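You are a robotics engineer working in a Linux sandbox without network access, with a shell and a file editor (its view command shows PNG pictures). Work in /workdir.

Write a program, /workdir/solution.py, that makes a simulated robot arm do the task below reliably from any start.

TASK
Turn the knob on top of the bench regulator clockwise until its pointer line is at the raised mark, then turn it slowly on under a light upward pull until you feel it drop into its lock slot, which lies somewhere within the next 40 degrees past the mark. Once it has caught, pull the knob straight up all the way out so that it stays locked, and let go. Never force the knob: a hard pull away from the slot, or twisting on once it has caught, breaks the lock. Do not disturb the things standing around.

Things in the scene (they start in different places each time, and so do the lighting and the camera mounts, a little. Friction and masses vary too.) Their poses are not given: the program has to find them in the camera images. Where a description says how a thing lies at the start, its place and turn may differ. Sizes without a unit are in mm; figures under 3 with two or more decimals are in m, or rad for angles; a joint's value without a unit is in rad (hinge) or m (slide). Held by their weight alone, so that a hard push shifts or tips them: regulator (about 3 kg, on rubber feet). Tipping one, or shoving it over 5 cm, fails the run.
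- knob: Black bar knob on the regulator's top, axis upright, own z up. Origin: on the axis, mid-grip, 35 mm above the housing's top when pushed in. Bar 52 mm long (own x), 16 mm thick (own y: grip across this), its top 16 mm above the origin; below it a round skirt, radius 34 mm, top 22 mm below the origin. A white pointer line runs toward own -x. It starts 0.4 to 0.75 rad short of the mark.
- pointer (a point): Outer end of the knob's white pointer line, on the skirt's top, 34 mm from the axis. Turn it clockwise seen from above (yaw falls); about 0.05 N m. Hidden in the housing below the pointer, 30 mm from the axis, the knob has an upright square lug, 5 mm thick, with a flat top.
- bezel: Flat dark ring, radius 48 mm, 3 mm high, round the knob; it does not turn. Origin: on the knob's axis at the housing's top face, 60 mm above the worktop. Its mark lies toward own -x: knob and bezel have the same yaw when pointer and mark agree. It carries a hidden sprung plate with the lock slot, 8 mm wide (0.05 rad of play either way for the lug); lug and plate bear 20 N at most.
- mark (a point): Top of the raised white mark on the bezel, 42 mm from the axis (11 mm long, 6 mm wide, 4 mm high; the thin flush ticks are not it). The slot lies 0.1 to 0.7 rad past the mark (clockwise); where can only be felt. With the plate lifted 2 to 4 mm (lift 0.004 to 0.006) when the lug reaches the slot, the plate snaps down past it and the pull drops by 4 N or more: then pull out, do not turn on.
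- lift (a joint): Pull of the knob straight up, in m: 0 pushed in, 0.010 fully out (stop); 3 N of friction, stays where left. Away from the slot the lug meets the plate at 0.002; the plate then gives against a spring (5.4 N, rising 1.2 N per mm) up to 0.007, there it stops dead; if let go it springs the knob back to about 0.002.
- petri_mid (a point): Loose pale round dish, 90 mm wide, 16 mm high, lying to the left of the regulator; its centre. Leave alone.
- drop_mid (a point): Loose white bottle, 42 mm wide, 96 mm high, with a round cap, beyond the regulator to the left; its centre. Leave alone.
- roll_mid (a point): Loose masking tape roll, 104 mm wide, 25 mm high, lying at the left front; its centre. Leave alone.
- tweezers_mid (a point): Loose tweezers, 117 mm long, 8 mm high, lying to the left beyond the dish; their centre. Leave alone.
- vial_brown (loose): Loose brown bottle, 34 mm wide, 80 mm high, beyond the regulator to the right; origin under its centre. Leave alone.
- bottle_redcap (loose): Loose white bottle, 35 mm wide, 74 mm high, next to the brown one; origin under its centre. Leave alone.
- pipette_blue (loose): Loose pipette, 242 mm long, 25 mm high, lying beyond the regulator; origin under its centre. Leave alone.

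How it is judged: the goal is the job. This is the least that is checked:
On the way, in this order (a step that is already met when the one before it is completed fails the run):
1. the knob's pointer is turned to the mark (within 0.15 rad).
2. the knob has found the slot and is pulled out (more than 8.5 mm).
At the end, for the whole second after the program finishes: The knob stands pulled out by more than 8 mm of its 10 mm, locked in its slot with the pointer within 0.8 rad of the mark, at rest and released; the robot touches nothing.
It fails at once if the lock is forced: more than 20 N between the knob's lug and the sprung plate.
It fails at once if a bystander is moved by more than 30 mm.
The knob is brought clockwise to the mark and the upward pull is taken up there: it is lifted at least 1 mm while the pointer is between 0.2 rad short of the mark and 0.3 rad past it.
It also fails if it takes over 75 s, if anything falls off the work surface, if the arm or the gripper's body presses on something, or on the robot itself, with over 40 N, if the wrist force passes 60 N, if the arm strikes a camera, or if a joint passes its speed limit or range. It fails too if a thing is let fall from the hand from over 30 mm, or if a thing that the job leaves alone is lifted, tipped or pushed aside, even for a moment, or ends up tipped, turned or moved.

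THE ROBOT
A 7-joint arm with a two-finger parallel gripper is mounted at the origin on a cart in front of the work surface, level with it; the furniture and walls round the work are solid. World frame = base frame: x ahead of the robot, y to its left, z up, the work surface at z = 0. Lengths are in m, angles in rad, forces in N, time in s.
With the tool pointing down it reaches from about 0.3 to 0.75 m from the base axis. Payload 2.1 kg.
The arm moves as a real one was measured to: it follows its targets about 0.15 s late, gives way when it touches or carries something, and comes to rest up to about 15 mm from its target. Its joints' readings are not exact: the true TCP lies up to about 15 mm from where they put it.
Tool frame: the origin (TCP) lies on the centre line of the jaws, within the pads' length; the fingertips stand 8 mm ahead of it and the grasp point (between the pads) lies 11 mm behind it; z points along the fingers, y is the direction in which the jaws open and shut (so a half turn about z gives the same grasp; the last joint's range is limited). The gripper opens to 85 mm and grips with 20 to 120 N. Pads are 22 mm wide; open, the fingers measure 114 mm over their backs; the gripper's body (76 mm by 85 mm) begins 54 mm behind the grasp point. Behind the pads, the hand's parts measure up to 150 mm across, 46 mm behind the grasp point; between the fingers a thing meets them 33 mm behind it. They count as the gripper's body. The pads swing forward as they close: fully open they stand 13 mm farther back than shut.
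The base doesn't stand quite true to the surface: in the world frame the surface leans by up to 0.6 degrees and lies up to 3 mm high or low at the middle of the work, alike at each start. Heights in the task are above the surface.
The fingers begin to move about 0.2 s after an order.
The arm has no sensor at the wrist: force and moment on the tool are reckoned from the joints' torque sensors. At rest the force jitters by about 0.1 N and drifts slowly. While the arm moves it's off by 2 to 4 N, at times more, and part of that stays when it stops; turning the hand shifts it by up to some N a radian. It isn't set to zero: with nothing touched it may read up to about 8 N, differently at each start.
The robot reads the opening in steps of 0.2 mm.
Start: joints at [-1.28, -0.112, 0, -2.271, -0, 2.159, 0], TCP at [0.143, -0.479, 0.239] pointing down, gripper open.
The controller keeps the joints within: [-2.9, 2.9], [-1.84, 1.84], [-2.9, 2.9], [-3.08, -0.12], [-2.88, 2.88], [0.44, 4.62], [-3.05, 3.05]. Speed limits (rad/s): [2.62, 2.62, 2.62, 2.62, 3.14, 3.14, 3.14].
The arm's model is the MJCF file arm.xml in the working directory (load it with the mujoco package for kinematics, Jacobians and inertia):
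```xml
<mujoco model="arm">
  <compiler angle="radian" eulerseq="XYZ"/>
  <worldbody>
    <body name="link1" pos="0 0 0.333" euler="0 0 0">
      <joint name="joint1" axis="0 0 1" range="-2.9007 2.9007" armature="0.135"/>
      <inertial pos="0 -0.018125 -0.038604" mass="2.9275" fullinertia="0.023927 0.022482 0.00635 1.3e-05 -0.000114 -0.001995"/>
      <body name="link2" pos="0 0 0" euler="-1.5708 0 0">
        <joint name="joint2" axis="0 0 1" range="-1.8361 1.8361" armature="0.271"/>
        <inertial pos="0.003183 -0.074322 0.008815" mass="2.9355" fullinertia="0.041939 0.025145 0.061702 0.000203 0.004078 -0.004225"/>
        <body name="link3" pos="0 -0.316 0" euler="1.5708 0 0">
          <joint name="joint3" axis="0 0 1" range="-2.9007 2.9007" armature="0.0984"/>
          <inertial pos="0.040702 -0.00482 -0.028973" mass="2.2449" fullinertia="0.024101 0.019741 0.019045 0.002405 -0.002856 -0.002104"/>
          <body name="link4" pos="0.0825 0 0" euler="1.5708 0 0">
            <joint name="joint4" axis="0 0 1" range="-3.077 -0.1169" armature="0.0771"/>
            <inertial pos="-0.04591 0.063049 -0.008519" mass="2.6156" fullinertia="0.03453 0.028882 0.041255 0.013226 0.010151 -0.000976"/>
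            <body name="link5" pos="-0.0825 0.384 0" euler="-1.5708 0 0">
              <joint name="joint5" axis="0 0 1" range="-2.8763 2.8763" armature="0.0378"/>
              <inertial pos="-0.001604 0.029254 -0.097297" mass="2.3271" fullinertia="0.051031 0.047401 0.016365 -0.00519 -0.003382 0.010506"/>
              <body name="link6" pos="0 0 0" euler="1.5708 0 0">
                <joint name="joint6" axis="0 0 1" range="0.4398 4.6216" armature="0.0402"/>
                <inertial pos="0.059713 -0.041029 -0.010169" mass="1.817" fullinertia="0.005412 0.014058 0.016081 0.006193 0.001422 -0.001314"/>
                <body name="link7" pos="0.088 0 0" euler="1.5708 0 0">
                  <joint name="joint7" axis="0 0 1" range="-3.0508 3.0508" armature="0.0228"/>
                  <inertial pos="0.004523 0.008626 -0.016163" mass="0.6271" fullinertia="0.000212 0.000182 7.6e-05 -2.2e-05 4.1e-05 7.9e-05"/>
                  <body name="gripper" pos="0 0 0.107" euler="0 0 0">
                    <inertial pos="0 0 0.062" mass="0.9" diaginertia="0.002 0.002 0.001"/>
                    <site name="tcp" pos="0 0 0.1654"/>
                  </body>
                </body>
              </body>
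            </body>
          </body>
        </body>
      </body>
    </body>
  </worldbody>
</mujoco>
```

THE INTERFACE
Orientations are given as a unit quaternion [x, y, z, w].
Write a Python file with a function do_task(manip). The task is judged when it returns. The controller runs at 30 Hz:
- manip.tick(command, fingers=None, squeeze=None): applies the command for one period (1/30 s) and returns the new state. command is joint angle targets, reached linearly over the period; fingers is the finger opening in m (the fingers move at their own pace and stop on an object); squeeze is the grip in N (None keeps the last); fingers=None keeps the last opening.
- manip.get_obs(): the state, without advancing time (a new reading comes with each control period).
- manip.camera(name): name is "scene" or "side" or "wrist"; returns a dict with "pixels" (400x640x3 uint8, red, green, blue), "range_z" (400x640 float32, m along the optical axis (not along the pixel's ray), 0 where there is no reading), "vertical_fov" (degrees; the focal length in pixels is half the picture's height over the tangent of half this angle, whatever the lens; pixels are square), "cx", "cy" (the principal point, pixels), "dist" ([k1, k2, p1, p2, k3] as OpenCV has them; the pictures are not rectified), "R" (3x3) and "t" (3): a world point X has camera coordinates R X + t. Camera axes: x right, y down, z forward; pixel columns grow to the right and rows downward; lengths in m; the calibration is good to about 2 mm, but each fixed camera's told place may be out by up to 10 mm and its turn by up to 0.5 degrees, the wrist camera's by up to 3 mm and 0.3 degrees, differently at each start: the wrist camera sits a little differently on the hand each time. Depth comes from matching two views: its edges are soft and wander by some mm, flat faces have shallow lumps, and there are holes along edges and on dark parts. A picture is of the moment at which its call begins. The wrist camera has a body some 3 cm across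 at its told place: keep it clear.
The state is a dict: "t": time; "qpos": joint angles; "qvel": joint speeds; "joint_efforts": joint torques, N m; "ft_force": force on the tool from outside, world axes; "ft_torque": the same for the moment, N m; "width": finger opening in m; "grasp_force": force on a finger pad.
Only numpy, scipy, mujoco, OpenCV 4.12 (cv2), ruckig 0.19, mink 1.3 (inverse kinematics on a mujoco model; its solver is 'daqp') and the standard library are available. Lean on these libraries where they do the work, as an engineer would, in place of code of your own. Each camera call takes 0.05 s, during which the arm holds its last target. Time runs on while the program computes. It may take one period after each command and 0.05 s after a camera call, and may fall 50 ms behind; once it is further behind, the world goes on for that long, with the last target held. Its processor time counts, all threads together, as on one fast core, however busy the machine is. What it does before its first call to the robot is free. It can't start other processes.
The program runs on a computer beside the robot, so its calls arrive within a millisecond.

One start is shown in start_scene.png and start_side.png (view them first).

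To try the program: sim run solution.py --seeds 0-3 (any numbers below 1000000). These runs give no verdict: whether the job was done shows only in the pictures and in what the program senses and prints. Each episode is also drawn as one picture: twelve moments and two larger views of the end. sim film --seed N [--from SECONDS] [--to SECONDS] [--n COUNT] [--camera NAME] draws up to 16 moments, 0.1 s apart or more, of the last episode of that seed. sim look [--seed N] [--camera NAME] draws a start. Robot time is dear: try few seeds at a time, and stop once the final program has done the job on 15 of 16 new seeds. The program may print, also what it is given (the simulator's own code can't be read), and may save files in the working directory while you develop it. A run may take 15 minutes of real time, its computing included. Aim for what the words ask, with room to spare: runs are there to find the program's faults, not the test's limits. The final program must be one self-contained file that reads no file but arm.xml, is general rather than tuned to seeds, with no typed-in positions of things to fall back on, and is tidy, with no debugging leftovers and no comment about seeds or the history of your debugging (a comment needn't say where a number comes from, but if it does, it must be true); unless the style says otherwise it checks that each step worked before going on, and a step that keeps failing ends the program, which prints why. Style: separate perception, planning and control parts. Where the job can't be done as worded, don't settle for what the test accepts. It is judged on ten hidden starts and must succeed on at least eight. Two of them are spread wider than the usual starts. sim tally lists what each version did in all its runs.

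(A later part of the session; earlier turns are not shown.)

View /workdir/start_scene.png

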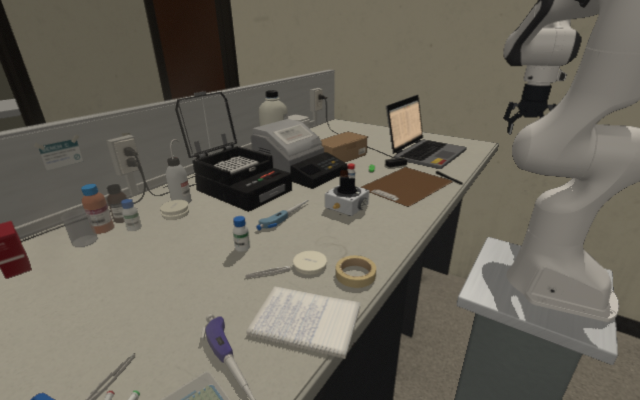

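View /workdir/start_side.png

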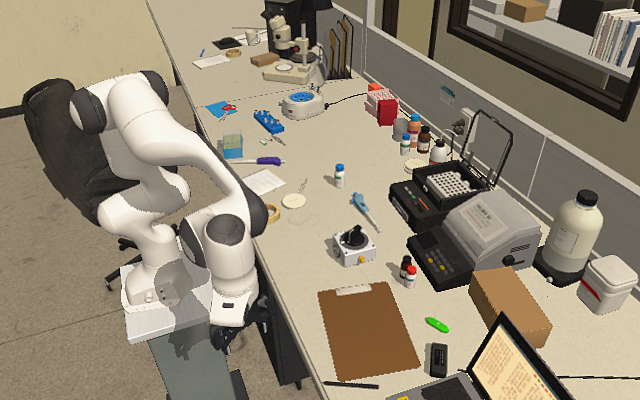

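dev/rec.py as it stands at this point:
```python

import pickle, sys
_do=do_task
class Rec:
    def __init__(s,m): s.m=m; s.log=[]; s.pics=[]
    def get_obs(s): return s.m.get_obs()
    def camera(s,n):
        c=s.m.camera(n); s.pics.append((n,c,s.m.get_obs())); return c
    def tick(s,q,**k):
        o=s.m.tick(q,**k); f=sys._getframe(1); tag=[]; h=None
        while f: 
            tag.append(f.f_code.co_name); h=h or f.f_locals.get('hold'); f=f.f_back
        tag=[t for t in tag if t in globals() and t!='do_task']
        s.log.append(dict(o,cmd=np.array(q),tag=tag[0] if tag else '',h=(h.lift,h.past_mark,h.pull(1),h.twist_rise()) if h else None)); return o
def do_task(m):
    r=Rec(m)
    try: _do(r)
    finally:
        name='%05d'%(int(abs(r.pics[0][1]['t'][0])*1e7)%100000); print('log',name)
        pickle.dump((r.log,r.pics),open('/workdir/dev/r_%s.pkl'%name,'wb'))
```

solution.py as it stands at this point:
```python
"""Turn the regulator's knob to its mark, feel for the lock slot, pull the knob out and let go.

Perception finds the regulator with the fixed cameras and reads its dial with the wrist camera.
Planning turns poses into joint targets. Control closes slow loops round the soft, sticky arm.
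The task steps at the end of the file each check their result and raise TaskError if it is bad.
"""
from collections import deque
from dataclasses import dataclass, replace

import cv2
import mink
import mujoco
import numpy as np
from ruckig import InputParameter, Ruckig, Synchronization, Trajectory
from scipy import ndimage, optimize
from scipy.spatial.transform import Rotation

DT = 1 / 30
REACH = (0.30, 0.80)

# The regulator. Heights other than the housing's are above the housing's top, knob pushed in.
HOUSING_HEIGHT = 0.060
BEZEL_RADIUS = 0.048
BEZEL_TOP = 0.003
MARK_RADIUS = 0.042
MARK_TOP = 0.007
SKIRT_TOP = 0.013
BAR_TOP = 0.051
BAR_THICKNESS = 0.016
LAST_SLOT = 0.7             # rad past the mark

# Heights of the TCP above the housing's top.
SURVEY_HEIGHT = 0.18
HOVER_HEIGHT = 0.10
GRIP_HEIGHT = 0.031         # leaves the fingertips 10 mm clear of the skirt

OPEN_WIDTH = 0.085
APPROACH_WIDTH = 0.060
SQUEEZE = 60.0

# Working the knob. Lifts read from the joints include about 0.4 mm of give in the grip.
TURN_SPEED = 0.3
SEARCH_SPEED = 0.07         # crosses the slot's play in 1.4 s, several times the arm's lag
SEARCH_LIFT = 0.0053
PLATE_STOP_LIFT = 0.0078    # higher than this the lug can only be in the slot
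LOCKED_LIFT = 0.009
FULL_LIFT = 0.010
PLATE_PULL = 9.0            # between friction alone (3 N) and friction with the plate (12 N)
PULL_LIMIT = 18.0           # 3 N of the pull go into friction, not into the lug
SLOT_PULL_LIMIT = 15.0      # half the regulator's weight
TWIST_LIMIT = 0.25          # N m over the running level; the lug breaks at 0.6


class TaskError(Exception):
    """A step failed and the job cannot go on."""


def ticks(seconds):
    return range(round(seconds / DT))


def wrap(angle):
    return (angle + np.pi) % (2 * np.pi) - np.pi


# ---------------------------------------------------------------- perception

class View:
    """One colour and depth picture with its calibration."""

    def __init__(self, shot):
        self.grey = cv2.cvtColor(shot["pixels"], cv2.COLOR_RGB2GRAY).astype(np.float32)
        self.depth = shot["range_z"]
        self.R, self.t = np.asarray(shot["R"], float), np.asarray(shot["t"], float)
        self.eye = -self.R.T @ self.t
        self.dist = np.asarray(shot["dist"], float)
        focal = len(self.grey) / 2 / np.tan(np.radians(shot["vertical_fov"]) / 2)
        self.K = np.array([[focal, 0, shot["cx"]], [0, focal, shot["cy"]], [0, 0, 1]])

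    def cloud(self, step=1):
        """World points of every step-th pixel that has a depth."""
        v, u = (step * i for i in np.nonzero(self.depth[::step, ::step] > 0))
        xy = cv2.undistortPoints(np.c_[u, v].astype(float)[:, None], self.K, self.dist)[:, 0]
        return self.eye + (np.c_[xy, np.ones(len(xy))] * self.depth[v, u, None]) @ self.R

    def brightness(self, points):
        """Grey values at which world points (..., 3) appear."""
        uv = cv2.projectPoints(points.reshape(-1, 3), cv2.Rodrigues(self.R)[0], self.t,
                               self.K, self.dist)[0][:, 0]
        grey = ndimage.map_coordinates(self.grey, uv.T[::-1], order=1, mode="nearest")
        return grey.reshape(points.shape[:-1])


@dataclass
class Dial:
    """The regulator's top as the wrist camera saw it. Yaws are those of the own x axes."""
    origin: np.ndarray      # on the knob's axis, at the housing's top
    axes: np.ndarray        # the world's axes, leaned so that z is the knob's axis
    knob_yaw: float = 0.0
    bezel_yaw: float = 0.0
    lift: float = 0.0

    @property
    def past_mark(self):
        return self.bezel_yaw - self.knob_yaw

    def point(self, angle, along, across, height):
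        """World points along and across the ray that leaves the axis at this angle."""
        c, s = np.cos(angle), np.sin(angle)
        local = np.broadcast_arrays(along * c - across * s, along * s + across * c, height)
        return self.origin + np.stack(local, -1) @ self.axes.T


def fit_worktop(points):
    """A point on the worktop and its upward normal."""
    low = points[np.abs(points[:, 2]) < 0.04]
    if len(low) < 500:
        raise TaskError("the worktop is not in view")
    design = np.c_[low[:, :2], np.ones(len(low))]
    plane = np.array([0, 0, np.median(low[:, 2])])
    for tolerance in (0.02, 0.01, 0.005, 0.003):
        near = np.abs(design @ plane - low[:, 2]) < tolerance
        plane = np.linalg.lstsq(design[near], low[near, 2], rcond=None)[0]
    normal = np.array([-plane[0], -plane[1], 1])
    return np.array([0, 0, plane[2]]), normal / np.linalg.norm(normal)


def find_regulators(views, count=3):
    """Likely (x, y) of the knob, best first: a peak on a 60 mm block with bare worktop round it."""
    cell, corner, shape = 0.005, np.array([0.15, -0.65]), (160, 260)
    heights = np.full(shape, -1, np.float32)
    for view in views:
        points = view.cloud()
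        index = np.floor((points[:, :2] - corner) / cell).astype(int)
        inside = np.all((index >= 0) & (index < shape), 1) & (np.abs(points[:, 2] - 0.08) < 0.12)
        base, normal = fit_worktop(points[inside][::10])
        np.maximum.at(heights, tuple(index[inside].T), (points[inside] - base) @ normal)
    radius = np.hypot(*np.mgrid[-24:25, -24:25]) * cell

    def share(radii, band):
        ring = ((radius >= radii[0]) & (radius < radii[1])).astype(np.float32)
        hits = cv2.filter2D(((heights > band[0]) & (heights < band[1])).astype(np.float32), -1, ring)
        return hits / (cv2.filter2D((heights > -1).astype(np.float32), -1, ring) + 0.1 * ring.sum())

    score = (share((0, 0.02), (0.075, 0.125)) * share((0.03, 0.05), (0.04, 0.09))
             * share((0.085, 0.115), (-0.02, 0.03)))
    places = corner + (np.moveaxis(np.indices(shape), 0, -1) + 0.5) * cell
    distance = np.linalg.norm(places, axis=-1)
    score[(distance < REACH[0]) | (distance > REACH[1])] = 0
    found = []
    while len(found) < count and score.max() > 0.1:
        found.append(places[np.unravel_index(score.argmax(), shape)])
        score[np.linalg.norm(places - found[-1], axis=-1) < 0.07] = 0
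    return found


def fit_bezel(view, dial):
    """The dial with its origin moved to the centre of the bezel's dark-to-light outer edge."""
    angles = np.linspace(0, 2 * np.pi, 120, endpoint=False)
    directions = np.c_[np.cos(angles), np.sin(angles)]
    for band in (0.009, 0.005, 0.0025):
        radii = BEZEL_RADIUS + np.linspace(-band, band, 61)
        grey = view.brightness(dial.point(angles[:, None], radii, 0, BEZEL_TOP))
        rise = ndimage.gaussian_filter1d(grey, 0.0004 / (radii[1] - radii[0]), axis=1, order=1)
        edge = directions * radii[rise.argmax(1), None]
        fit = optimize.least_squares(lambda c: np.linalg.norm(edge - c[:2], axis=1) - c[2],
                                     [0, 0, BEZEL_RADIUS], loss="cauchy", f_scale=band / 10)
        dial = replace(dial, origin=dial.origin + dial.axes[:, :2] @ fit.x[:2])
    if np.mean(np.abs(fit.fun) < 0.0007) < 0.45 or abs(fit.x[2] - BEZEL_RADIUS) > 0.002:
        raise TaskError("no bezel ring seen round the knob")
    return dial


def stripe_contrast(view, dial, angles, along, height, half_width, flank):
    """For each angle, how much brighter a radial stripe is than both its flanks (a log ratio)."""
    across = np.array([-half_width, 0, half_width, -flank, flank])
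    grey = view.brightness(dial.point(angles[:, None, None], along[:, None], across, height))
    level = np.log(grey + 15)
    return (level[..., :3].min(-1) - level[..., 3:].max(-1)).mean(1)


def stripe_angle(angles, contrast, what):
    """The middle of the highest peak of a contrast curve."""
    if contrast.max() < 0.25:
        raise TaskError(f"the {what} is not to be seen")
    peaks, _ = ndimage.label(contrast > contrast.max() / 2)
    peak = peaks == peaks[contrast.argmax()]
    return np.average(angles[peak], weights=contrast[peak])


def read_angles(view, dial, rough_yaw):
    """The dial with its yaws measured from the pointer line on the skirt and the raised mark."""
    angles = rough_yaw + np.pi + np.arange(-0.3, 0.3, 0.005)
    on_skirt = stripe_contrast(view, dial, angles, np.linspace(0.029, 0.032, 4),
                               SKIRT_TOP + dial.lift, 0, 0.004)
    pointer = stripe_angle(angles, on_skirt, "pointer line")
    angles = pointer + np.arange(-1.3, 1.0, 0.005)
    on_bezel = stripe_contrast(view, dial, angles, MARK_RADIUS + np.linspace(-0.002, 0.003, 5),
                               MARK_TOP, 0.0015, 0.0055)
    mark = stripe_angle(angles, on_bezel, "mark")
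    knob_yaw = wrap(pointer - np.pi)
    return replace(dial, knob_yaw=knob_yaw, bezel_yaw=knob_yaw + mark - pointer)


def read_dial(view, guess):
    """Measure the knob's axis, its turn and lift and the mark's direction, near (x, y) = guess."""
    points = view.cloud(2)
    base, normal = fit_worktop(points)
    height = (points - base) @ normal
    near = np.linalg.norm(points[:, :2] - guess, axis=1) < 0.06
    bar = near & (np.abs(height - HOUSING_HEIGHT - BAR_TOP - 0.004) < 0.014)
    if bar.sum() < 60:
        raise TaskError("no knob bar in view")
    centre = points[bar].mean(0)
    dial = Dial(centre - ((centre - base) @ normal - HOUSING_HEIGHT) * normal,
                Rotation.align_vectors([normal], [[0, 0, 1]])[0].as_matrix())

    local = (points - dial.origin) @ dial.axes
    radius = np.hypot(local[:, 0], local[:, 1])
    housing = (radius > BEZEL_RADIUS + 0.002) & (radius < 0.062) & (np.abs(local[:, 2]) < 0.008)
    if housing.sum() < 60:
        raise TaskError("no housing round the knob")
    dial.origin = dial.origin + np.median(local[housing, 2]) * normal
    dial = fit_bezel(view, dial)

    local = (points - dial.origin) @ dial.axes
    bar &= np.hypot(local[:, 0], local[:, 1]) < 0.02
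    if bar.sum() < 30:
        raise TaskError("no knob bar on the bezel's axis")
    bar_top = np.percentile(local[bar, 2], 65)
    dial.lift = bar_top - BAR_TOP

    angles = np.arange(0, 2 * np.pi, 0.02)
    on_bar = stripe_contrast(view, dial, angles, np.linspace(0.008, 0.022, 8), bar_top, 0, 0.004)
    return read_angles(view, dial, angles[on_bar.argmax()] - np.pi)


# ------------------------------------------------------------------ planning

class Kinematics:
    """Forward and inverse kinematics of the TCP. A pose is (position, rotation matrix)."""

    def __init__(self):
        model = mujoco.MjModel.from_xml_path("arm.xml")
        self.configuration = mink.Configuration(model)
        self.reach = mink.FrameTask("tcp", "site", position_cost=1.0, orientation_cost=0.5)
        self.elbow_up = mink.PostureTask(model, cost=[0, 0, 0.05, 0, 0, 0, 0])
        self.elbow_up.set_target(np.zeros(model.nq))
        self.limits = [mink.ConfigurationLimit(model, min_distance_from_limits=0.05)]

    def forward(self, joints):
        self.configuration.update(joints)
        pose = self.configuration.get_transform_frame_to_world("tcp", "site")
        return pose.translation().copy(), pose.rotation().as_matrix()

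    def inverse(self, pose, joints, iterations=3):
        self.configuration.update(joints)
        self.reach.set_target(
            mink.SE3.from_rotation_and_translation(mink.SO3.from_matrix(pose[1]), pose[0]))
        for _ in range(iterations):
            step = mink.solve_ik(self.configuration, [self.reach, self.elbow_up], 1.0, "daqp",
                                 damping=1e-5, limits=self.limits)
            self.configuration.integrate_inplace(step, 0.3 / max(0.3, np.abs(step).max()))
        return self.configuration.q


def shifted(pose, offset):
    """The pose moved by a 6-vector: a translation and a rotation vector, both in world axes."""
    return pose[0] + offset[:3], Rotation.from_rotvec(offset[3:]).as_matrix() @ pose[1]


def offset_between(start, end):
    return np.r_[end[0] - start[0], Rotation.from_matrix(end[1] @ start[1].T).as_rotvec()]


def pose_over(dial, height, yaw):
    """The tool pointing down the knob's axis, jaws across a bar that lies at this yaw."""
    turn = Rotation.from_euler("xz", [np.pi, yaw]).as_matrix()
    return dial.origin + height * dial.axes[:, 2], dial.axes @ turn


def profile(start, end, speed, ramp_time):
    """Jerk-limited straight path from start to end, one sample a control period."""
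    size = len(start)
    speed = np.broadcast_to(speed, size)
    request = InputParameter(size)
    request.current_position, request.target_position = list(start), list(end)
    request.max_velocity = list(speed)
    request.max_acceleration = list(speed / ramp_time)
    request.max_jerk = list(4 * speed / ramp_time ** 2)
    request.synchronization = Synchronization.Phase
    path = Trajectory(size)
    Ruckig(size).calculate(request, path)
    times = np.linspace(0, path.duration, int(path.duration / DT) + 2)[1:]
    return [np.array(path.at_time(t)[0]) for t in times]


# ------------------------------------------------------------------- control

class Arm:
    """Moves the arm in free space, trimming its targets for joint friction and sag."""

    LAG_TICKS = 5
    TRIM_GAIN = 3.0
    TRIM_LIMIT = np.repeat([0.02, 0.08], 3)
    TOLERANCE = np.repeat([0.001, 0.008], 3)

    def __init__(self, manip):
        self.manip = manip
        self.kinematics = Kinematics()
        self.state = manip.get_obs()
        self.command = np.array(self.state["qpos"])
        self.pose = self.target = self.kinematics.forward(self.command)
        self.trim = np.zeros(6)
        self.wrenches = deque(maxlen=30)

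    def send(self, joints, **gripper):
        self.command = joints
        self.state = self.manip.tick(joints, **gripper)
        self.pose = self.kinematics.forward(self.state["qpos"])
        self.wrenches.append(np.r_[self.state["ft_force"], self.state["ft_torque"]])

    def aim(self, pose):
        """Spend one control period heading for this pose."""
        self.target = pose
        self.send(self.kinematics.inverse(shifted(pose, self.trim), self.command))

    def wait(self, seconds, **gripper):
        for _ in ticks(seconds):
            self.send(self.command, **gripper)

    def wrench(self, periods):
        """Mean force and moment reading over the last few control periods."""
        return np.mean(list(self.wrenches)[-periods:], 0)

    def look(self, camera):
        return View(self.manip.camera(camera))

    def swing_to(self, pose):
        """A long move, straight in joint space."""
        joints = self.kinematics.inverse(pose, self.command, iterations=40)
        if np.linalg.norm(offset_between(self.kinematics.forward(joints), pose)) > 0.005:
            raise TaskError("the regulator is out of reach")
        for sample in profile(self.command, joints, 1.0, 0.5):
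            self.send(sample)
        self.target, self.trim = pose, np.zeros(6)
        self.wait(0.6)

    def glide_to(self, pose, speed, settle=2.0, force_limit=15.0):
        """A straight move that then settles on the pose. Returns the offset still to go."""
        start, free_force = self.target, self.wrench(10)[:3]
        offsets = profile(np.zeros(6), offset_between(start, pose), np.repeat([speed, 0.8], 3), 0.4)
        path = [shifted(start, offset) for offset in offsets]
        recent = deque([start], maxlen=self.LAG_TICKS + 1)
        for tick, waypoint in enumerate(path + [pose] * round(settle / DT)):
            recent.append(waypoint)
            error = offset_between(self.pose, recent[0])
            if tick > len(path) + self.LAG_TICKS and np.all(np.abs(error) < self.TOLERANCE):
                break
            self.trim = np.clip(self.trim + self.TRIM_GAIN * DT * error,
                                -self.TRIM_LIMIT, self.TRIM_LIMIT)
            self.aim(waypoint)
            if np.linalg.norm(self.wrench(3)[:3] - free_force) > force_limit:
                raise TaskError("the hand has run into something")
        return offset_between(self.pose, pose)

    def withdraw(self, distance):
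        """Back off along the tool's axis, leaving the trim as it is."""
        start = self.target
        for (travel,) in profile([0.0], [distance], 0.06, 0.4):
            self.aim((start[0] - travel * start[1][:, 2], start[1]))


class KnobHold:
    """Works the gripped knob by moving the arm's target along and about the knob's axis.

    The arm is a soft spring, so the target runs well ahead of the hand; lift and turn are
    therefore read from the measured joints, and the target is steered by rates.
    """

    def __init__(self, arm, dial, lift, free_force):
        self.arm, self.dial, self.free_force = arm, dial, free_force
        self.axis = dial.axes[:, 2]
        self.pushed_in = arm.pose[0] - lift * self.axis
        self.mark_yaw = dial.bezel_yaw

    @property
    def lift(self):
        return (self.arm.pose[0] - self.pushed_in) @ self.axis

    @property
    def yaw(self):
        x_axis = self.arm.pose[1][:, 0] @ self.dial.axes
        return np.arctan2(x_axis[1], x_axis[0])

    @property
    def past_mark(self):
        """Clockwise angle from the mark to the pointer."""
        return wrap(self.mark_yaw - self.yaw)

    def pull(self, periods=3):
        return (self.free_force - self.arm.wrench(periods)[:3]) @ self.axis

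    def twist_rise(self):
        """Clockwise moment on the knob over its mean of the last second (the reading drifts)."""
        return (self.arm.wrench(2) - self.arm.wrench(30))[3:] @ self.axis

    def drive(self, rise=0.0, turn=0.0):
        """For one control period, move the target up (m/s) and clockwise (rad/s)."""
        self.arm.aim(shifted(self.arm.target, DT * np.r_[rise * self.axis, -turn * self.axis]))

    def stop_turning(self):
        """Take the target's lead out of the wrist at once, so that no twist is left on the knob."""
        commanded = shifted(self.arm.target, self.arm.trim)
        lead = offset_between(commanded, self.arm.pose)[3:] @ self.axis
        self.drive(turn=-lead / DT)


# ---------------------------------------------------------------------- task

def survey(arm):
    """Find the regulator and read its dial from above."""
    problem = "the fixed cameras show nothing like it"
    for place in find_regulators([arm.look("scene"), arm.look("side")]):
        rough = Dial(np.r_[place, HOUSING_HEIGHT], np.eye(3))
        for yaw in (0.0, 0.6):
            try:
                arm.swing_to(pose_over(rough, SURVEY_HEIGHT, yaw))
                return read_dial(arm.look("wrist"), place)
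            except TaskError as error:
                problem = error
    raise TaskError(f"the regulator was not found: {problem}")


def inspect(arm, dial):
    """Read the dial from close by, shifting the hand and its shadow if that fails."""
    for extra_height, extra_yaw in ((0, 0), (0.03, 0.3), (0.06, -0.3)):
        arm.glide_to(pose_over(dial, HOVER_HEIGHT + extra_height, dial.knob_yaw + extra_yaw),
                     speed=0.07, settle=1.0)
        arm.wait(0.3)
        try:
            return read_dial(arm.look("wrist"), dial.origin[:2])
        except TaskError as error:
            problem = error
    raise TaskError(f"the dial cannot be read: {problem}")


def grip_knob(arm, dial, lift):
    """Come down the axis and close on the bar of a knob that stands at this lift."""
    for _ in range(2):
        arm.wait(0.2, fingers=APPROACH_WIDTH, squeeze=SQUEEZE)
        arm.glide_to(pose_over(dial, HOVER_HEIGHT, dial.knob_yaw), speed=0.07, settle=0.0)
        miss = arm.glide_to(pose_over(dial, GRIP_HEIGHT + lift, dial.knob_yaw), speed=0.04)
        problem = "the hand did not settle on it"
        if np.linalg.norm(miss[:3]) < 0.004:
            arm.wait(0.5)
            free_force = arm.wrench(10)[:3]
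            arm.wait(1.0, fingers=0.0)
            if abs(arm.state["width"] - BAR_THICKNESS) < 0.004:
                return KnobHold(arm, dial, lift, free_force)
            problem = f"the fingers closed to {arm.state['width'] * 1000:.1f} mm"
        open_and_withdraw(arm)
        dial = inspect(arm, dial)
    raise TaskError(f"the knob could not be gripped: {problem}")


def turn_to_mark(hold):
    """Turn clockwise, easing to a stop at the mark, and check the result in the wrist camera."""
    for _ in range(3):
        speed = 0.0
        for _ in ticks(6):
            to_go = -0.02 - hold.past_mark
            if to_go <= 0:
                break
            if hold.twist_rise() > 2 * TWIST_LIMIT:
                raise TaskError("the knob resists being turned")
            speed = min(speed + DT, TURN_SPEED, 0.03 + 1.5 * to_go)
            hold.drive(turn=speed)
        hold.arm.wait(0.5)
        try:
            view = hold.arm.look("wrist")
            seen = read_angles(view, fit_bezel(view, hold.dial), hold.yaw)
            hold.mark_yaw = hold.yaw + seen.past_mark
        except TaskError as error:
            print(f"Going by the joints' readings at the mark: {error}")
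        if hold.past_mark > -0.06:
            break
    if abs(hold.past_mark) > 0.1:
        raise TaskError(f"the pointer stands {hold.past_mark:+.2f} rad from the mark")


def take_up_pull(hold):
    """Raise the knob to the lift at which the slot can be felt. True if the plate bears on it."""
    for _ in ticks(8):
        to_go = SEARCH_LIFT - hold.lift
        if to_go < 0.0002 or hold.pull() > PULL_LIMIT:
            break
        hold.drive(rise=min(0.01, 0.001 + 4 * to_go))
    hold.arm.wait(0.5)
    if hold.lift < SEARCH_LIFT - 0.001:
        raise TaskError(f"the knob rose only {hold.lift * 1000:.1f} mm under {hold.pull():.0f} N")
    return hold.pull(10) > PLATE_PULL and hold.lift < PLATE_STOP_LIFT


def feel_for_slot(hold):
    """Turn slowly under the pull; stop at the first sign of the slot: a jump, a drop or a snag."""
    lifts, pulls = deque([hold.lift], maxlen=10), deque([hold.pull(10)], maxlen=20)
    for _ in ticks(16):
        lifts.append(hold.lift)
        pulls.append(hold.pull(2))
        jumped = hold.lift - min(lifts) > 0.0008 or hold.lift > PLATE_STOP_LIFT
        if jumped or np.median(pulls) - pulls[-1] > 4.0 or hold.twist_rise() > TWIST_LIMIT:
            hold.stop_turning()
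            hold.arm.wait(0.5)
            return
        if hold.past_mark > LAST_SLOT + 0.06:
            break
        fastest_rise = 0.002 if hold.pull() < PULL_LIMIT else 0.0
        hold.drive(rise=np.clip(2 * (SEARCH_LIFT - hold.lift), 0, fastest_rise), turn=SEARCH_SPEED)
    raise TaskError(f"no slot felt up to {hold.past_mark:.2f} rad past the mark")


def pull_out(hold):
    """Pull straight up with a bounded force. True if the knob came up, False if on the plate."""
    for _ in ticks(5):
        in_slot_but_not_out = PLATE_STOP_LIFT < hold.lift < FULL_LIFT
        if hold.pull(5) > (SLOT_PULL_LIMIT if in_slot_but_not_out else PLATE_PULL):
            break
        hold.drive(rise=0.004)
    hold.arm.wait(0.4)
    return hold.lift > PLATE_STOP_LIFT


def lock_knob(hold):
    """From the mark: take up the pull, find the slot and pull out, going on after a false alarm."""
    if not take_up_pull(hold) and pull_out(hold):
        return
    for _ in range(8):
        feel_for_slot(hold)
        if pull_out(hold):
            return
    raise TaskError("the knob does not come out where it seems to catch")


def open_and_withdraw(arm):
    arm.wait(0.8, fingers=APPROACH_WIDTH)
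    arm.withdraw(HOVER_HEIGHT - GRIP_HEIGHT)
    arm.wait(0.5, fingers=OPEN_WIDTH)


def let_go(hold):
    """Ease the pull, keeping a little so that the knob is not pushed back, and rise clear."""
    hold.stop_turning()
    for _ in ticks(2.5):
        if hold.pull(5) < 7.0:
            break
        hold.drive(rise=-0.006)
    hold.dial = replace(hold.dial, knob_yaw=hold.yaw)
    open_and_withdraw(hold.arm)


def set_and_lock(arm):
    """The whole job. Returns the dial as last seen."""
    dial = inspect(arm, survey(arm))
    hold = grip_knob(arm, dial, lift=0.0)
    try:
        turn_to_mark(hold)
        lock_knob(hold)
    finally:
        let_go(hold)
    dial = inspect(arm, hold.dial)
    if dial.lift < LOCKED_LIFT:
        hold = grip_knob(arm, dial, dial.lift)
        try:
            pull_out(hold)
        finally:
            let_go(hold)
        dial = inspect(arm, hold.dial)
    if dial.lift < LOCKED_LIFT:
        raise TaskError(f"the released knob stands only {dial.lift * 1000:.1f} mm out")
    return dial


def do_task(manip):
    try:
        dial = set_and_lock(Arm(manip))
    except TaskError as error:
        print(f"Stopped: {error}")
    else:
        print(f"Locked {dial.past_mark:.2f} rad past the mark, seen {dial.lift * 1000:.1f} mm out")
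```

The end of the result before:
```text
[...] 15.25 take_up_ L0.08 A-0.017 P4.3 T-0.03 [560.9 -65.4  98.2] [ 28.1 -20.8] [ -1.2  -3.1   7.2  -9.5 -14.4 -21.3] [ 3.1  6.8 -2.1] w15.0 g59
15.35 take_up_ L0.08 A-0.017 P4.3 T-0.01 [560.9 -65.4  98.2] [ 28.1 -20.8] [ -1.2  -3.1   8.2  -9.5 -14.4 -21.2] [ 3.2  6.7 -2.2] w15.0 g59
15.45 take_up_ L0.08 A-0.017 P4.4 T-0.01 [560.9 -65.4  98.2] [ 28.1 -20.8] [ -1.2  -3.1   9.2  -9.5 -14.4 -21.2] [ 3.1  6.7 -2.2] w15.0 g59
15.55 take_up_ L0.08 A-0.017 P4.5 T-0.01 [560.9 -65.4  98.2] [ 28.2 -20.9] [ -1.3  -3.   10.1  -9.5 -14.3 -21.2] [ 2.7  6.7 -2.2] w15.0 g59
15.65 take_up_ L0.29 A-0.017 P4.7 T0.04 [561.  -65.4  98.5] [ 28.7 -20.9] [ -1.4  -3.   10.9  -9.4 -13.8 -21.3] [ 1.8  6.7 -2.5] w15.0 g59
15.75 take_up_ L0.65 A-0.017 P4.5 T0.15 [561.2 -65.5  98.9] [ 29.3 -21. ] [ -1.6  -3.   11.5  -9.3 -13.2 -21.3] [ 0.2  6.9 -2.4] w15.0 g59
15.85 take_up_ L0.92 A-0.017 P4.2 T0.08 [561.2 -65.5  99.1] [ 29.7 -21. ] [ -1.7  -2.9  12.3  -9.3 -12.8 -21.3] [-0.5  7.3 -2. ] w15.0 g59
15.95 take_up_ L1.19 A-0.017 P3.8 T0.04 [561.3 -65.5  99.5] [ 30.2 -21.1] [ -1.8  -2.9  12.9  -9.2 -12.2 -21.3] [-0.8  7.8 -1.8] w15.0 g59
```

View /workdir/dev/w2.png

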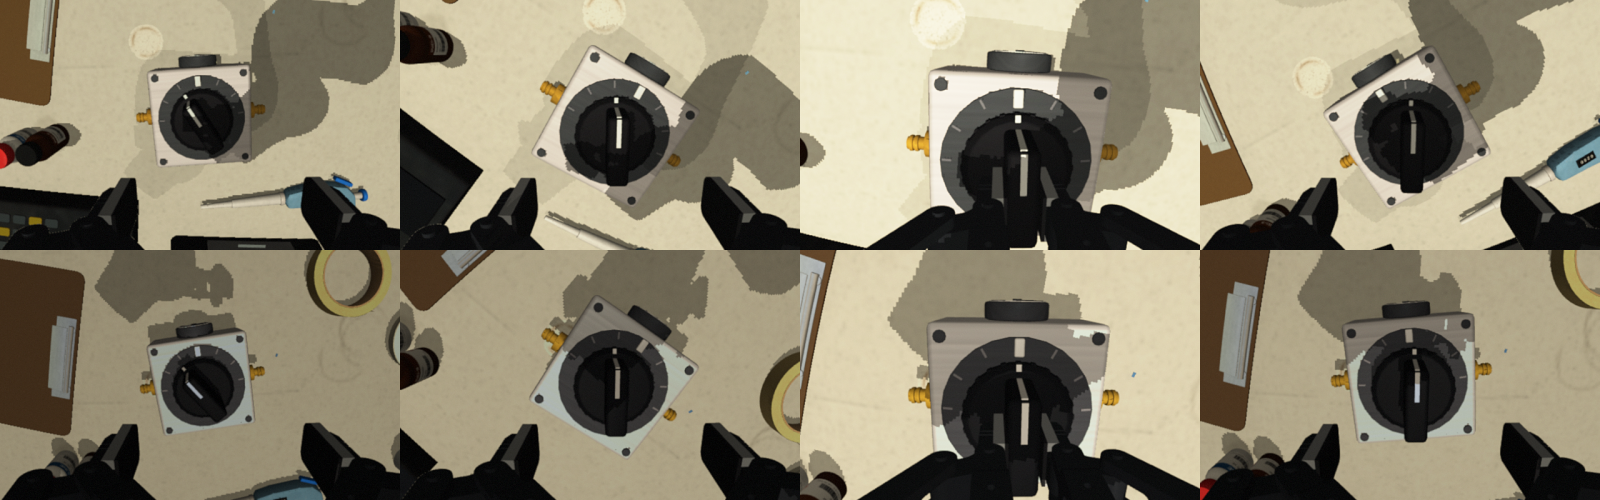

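```bash
cd /workdir; python - <<'E'
import sys;sys.path.insert(0,'.')
from solution import *
import pickle,glob,itertools
k=Kinematics()
for f in glob.glob('dev/r_*.pkl'):
    log,_=pickle.load(open(f,'rb'))
    for t,g in itertools.groupby(log,lambda o:o['tag']):
        g=list(g)
        if t not in('feel_for_slot','turn_to_mark'): continue
        lead=np.array([-offset_between(k.forward(o['qpos']),k.forward(o['cmd']))[5] for o in g])
        A=np.array([o['h'][1] for o in g]); v=(A[2:]-A[:-2])*15
        s=''
        if t=='feel_for_slot':
            v=v[:-17]; i=np.argmax(v>0.055); P=np.array([o['h'][2] for o in g[:-19]]); s='v %.3f..%.3f  Pstd %.2f'%(v[i:].min(),v[i:].max(),P.std())
        print(f[6:11],t,'lead max %.1f'%(lead.max()*1e3),s)
E
```

```text
69414 turn_to_mark lead max 83.1 
69414 feel_for_slot lead max 41.8 v 0.057..0.071  Pstd 0.71
69414 feel_for_slot lead max 41.6 v 0.060..0.070  Pstd 0.32
69414 feel_for_slot lead max 41.5 v 0.060..0.071  Pstd 0.25
69414 feel_for_slot lead max 41.4 v 0.059..0.068  Pstd 0.11
69414 feel_for_slot lead max 41.5 v 0.055..0.072  Pstd 0.69
69414 feel_for_slot lead max 41.3 v 0.061..0.073  Pstd 0.32
69414 feel_for_slot lead max 41.2 v 0.060..0.063  Pstd 0.13
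17868 turn_to_mark lead max 76.5 
17868 feel_for_slot lead max 35.5 v 0.059..0.075  Pstd 0.99
88104 turn_to_mark lead max 77.9 
88104 feel_for_slot lead max 37.5 v 0.057..0.074  Pstd 0.67
88104 feel_for_slot lead max 37.5 v 0.061..0.074  Pstd 0.38
26999 turn_to_mark lead max 77.6 
66515 turn_to_mark lead max 77.3 
66515 feel_for_slot lead max 37.4 v 0.056..0.071  Pstd 0.34
66515 feel_for_slot lead max 37.3 v 0.055..0.071  Pstd 0.60
66515 feel_for_slot lead max 37.4 v 0.056..0.079  Pstd 0.55
47748 turn_to_mark lead max 76.5 
47748 feel_for_slot lead max 35.6 v 0.058..0.073  Pstd 0.61
27955 turn_to_mark lead max 82.9 
27955 feel_for_slot lead max 41.9 v 0.058..0.079  Pstd 0.68
```

```bash
cd /workdir; python - <<'E'
s=open('solution.py').read()
def rep(a,b):
    global s
    assert s.count(a)==1,a
    s=s.replace(a,b)
rep("TWIST_LIMIT = 0.25          # N m over the running level; the lug breaks at 0.6\n",
"""TURN_LEAD_LIMIT = 0.12      # how far the wrist may trail its target before it counts as blocked
SEARCH_LEAD_LIMIT = 0.06
""")
a=s.index("    def twist_rise"); b=s.index("    def drive")
s=s[:a]+s[b:]
rep('''    def pull(self, periods=3):
        return (self.free_force - self.arm.wrench(periods)[:3]) @ self.axis
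''','''    @property
    def lead(self):
        """Clockwise angle by which the commanded hand is ahead of the real one."""
        commanded = shifted(self.arm.target, self.arm.trim)
        return offset_between(commanded, self.arm.pose)[3:] @ self.axis

    def pull(self, periods=3):
        return (self.free_force - self.arm.force(periods)) @ self.axis
''')
rep('''        commanded = shifted(self.arm.target, self.arm.trim)
        lead = offset_between(commanded, self.arm.pose)[3:] @ self.axis
        self.drive(turn=-lead / DT)''','''        self.drive(turn=-self.lead / DT)''')
rep('''therefore read from the measured joints, and the target is steered by rates.
''','''therefore read from the measured joints, and the target is steered by rates. The moment
    reading is too noisy to protect the lug, so resistance to turning is read from the joints too.
''')
rep("self.wrenches = deque(maxlen=30)","self.forces = deque(maxlen=10)")
rep('self.wrenches.append(np.r_[self.state["ft_force"], self.state["ft_torque"]])','self.forces.append(np.array(self.state["ft_force"]))')
rep('''    def wrench(self, periods):
        """Mean force and moment reading over the last few control periods."""
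        return np.mean(list(self.wrenches)[-periods:], 0)''','''    def force(self, periods):
        """Mean force reading over the last few control periods."""
        return np.mean(list(self.forces)[-periods:], 0)''')
rep("self.wrench(10)[:3]","self.force(10)"); rep("self.wrench(3)[:3]","self.force(3)"); rep("arm.wrench(10)[:3]","arm.force(10)")
rep("if hold.twist_rise() > 2 * TWIST_LIMIT:","if hold.lead > TURN_LEAD_LIMIT:")
rep('''    for _ in ticks(16):
        lifts.append(hold.lift)
        pulls.append(hold.pull(2))
''','''    angles, under_way = deque([hold.past_mark], maxlen=3), False
    for _ in ticks(16):
        lifts.append(hold.lift)
        pulls.append(hold.pull(2))
        angles.append(hold.past_mark)
        pace = (angles[-1] - angles[0]) / (2 * DT * SEARCH_SPEED)
        under_way = under_way or pace > 0.85
''')
rep('''        if jumped or np.median(pulls) - pulls[-1] > 4.0 or hold.twist_rise() > TWIST_LIMIT:
''','''        dropped = np.median(pulls) - pulls[-1] > 4.0
        snagged = (under_way and pace < 0.5) or hold.lead > SEARCH_LEAD_LIMIT
        if jumped or dropped or snagged:
''')
open('solution.py','w').write(s)
E
grep -n "wrench\|TWIST" solution.py; sed -i 's/h.twist_rise()/h.lead/' dev/rec.py; sim run solution.py --seeds 200-207 | tee dev/f1
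```

```text
seed 200: ran (31.76 s, 0.06 s of it while the program computed)
  peaks (forces smoothed over 0.04 s; joint_speed as a share of its limit): {'wrist_N': 14.95, 'joint_speed': 0.39}
  printed:
    Locked 0.37 rad past the mark, seen 10.4 mm out
seed 201: ran (31.02 s, 0.06 s of it while the program computed)
  peaks (forces smoothed over 0.04 s; joint_speed as a share of its limit): {'wrist_N': 15.9, 'joint_speed': 0.38}
  printed:
    Locked 0.35 rad past the mark, seen 10.4 mm out
seed 202: ran (30.71 s, 0.07 s of it while the program computed)
  peaks (forces smoothed over 0.04 s; joint_speed as a share of its limit): {'wrist_N': 14.85, 'joint_speed': 0.38}
  printed:
    Locked 0.30 rad past the mark, seen 10.2 mm out
seed 203: ran (33.67 s)
  peaks (forces smoothed over 0.04 s; joint_speed as a share of its limit): {'wrist_N': 15.94, 'joint_speed': 0.38}
  printed:
    Locked 0.56 rad past the mark, seen 10.1 mm out
seed 204: ran (28.21 s, 0.07 s of it while the program computed)
  peaks (forces smoothed over 0.04 s; joint_speed as a share of its limit): {'wrist_N': 15.11, 'joint_speed': 0.38}
  printed:
    Locked 0.16 rad past the mark, seen 10.3 mm out
seed 205: ran (27.17 s, 0.07 s of it while the program computed)
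  peaks (forces smoothed over 0.04 s; joint_speed as a share of its limit): {'wrist_N': 15.83, 'joint_speed': 0.39}
  printed:
    Locked 0.12 rad past the mark, seen 10.1 mm out
seed 206: ran (27.38 s, 0.05 s of it while the program computed)
  peaks (forces smoothed over 0.04 s; joint_speed as a share of its limit): {'wrist_N': 15.24, 'joint_speed': 0.39}
  printed:
    Locked 0.10 rad past the mark, seen 10.2 mm out
seed 207: ran (30.76 s, 0.09 s of it while the program computed)
  peaks (forces smoothed over 0.04 s; joint_speed as a share of its limit): {'wrist_N': 16.19, 'joint_speed': 0.39}
  printed:
    Locked 0.33 rad past the mark, seen 10.5 mm out
seed 200 drawn, picture: /workdir/pics/film_32_200.png
seed 201 drawn, picture: /workdir/pics/film_32_201.png
seed 202 drawn, picture: /workdir/pics/film_32_202.png
seed 203 drawn, picture: /workdir/pics/film_32_203.png
seed 204 drawn, picture: /workdir/pics/film_32_204.png
seed 205 drawn, picture: /workdir/pics/film_32_205.png
seed 206 drawn, picture: /workdir/pics/film_32_206.png
seed 207 drawn, picture: /workdir/pics/film_32_207.png
8 run
```

```bash
cd /workdir; sim run solution.py --seeds 208-215 | tee dev/f2; python - <<'E'
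import re,cv2,numpy as np
fs=re.findall(r'picture: (\S+)',open('dev/f1').read()+open('dev/f2').read())
ims=[cv2.resize(cv2.imread(f)[675:],(800,300),interpolation=cv2.INTER_AREA) for f in fs]
for k in(0,1): cv2.imwrite('dev/e%d.png'%k,np.vstack([np.hstack(ims[i:i+2]) for i in range(8*k,8*k+8,2)]))
E
sim tally; sed -n 1,60p solution.py; awk 'length>100' solution.py
```

View /workdir/dev/e0.png

View /workdir/dev/e1.png

```text
seed 208: ran (33.75 s, 0.08 s of it while the program computed)
  peaks (forces smoothed over 0.04 s; joint_speed as a share of its limit): {'wrist_N': 15.38, 'joint_speed': 0.39}
  printed:
    Locked 0.52 rad past the mark, seen 10.4 mm out
seed 209: ran (32.7 s, 0.07 s of it while the program computed)
  peaks (forces smoothed over 0.04 s; joint_speed as a share of its limit): {'wrist_N': 15.32, 'joint_speed': 0.38}
  printed:
    Locked 0.48 rad past the mark, seen 10.7 mm out
seed 210: ran (31.35 s, 0.08 s of it while the program computed)
  peaks (forces smoothed over 0.04 s; joint_speed as a share of its limit): {'wrist_N': 16.4, 'joint_speed': 0.38}
  printed:
    Locked 0.38 rad past the mark, seen 10.4 mm out
seed 211: ran (34.18 s, 0.07 s of it while the program computed)
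  peaks (forces smoothed over 0.04 s; joint_speed as a share of its limit): {'wrist_N': 16.87, 'joint_speed': 0.38}
  printed:
    Locked 0.64 rad past the mark, seen 10.3 mm out
seed 212: ran (27.28 s, 0.05 s of it while the program computed)
  peaks (forces smoothed over 0.04 s; joint_speed as a share of its limit): {'wrist_N': 16.16, 'joint_speed': 0.39}
  printed:
    Locked 0.13 rad past the mark, seen 10.2 mm out
seed 213: ran (34.13 s, 0.06 s of it while the program computed)
  peaks (forces smoothed over 0.04 s; joint_speed as a share of its limit): {'wrist_N': 14.79, 'joint_speed': 0.38}
  printed:
    Locked 0.55 rad past the mark, seen 10.0 mm out
seed 214: ran (33.94 s, 0.07 s of it while the program computed)
  peaks (forces smoothed over 0.04 s; joint_speed as a share of its limit): {'wrist_N': 14.0, 'joint_speed': 0.38}
  printed:
    Locked 0.54 rad past the mark, seen 10.2 mm out
seed 215: ran (27.17 s, 0.07 s of it while the program computed)
  peaks (forces smoothed over 0.04 s; joint_speed as a share of its limit): {'wrist_N': 14.73, 'joint_speed': 0.39}
  printed:
    Locked 0.09 rad past the mark, seen 10.3 mm out
seed 208 drawn, picture: /workdir/pics/film_40_208.png
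seed 209 drawn, picture: /workdir/pics/film_40_209.png
seed 210 drawn, picture: /workdir/pics/film_40_210.png
seed 211 drawn, picture: /workdir/pics/film_40_211.png
seed 212 drawn, picture: /workdir/pics/film_40_212.png
seed 213 drawn, picture: /workdir/pics/film_40_213.png
seed 214 drawn, picture: /workdir/pics/film_40_214.png
seed 215 drawn, picture: /workdir/pics/film_40_215.png
8 run
version 1, dev/probe0.py: 4 runs, on seeds 0-3; peak wrist force 0 N, highest fall 0 mm, largest shift of a thing to be left alone 0 mm
version 2, dev/probe1.py: 2 runs, on seeds 0,3; peak wrist force 2 N, highest fall 0 mm, largest shift of a thing to be left alone 0 mm
version 3, dev/run.py: 1 runs, on seeds 0; peak wrist force 13 N, highest fall 0 mm, largest shift of a thing to be left alone 0 mm
version 4, dev/run.py: 4 runs, on seeds 1-4; peak wrist force 16 N, highest fall 0 mm, largest shift of a thing to be left alone 0 mm
version 5, dev/runA.py: 1 runs, on seeds 3; peak wrist force 17 N, highest fall 0 mm, largest shift of a thing to be left alone 0 mm
version 6, dev/runB.py: 1 runs, on seeds 4; peak wrist force 11 N, highest fall 0 mm, largest shift of a thing to be left alone 0 mm
version 7, dev/runA.py: 1 runs, on seeds 3; peak wrist force 15 N, highest fall 0 mm, largest shift of a thing to be left alone 0 mm
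version 8, solution.py: 8 runs, on seeds 100-107; peak wrist force 16 N, highest fall 0 mm, largest shift of a thing to be left alone 0 mm
version 9, dev/run.py: 2 runs, on seeds 101,107; peak wrist force 15 N, highest fall 0 mm, largest shift of a thing to be left alone 0 mm
version 10, solution.py as it stands: 16 runs, on seeds 200-215; peak wrist force 17 N, highest fall 0 mm, largest shift of a thing to be left alone 0 mm
"""Turn the regulator's knob to its mark, feel for the lock slot, pull the knob out and let go.

Perception finds the regulator with the fixed cameras and reads its dial with the wrist camera.
Planning turns poses into joint targets. Control closes slow loops round the soft, sticky arm.
The task steps at the end of the file each check their result and raise TaskError if it is bad.
"""
from collections import deque
from dataclasses import dataclass, replace

import cv2
import mink
import mujoco
import numpy as np
from ruckig import InputParameter, Ruckig, Synchronization, Trajectory
from scipy import ndimage, optimize
from scipy.spatial.transform import Rotation

DT = 1 / 30
REACH = (0.30, 0.80)

# The regulator. Heights other than the housing's are above the housing's top, knob pushed in.
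HOUSING_HEIGHT = 0.060
BEZEL_RADIUS = 0.048
BEZEL_TOP = 0.003
MARK_RADIUS = 0.042
MARK_TOP = 0.007
SKIRT_TOP = 0.013
BAR_TOP = 0.051
BAR_THICKNESS = 0.016
LAST_SLOT = 0.7             # rad past the mark

# Heights of the TCP above the housing's top.
SURVEY_HEIGHT = 0.18
HOVER_HEIGHT = 0.10
GRIP_HEIGHT = 0.031         # leaves the fingertips 10 mm clear of the skirt

OPEN_WIDTH = 0.085
APPROACH_WIDTH = 0.060
SQUEEZE = 60.0

# Working the knob. Lifts read from the joints include about 0.4 mm of give in the grip.
TURN_SPEED = 0.3
SEARCH_SPEED = 0.07         # crosses the slot's play in 1.4 s, several times the arm's lag
SEARCH_LIFT = 0.0053
PLATE_STOP_LIFT = 0.0078    # higher than this the lug can only be in the slot
LOCKED_LIFT = 0.009
FULL_LIFT = 0.010
PLATE_PULL = 9.0            # between friction alone (3 N) and friction with the plate (12 N)
PULL_LIMIT = 18.0           # 3 N of the pull go into friction, not into the lug
SLOT_PULL_LIMIT = 15.0      # half the regulator's weight
TURN_LEAD_LIMIT = 0.12      # how far the wrist may trail its target before it counts as blocked
SEARCH_LEAD_LIMIT = 0.06


class TaskError(Exception):
    """A step failed and the job cannot go on."""


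def ticks(seconds):
    return range(round(seconds / DT))
        hits = cv2.filter2D(((heights > band[0]) & (heights < band[1])).astype(np.float32), -1, ring)
```

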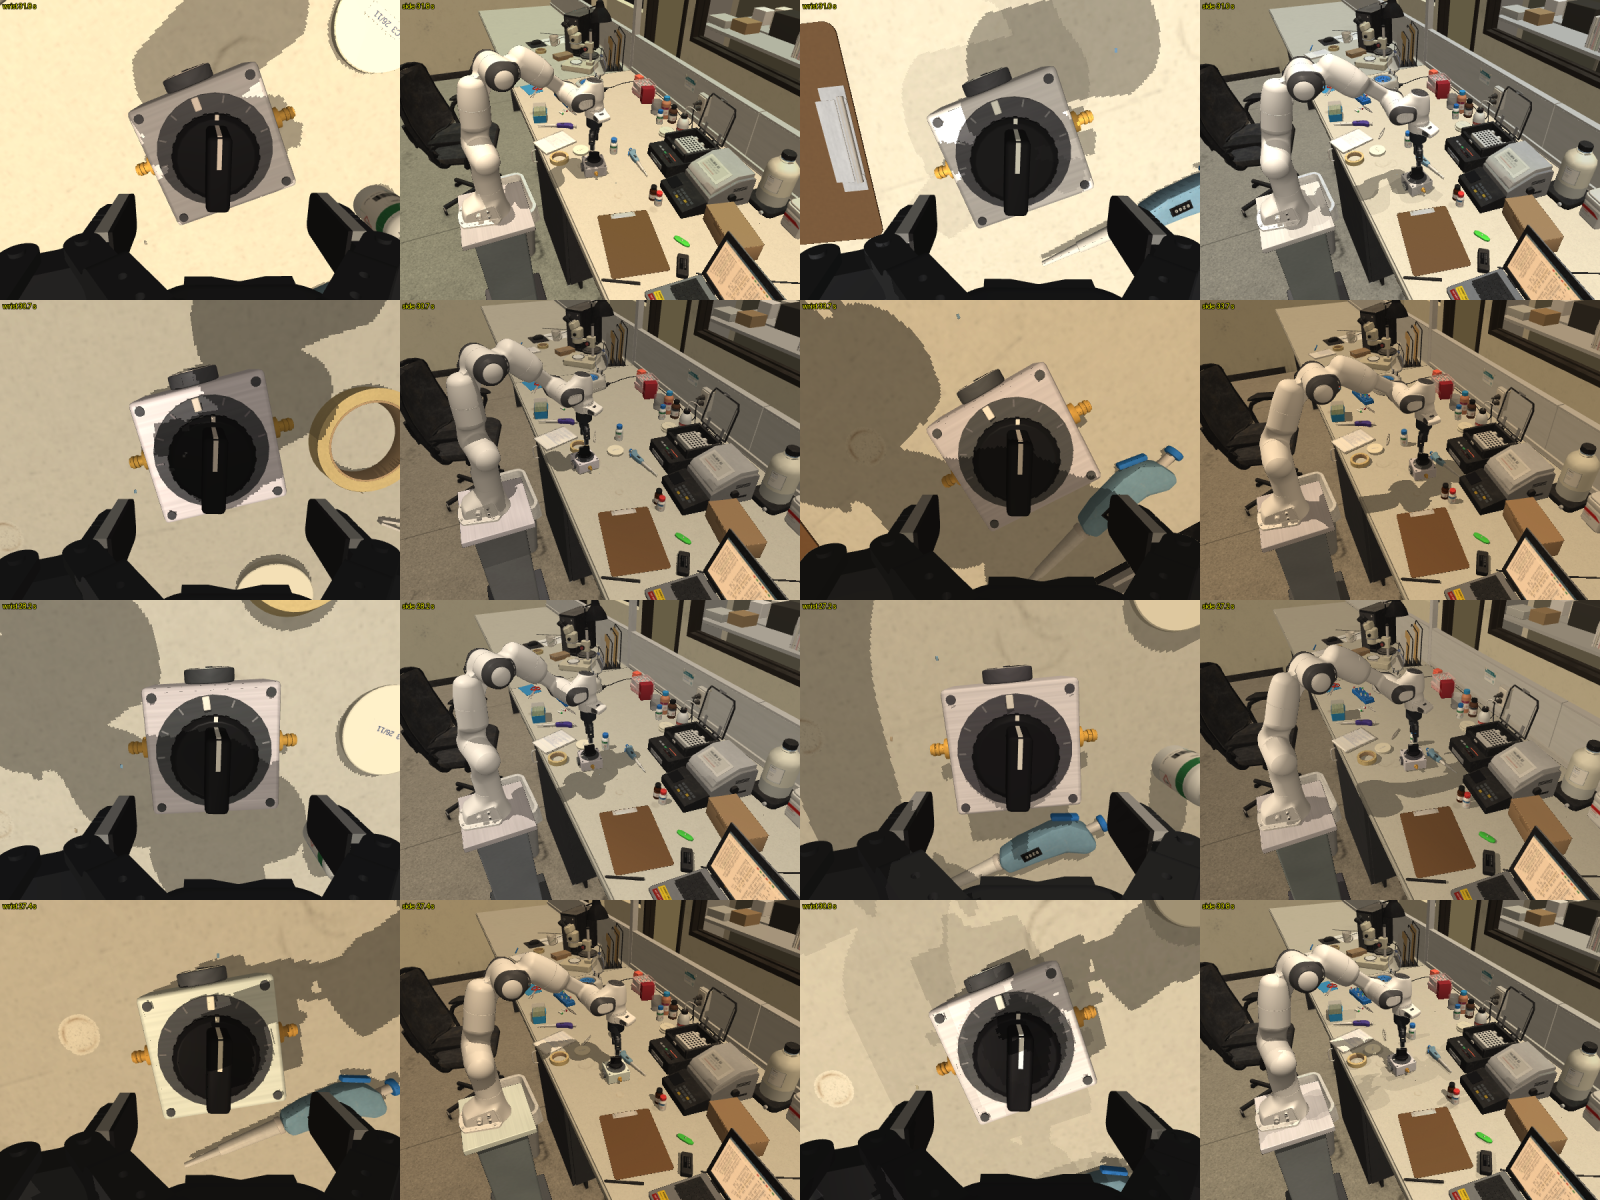

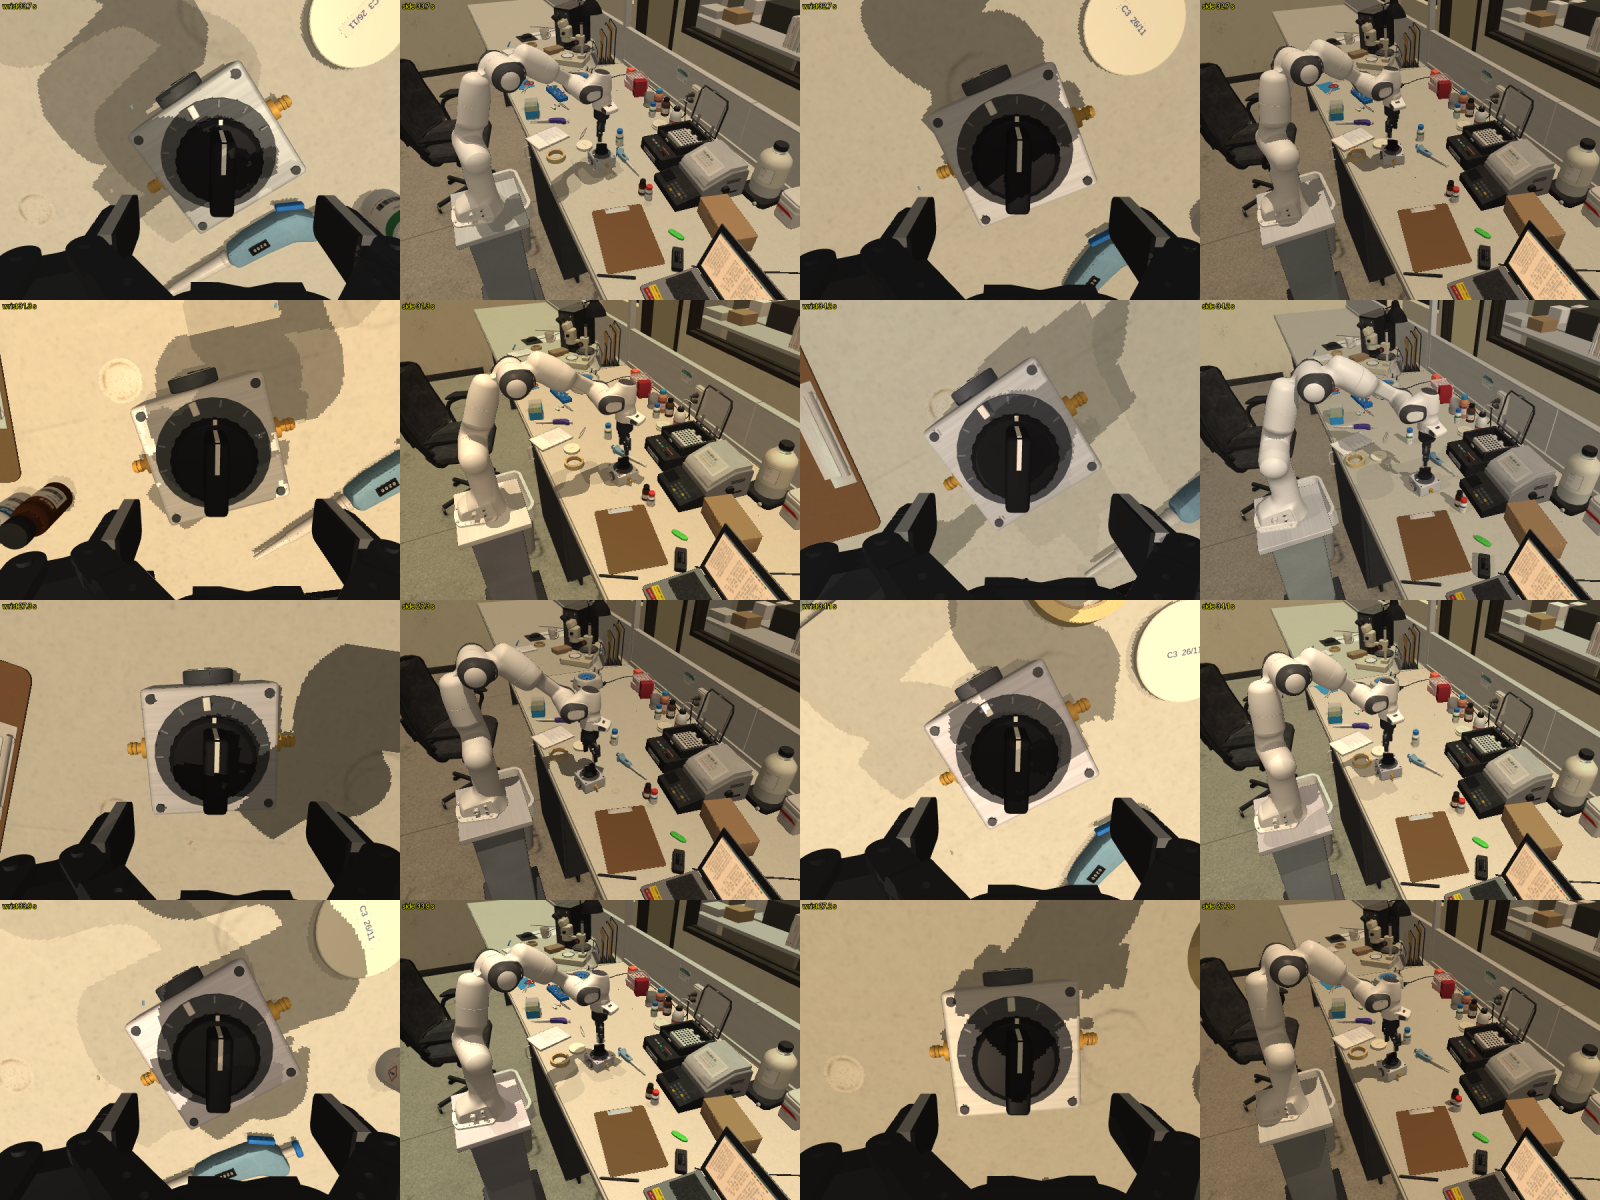

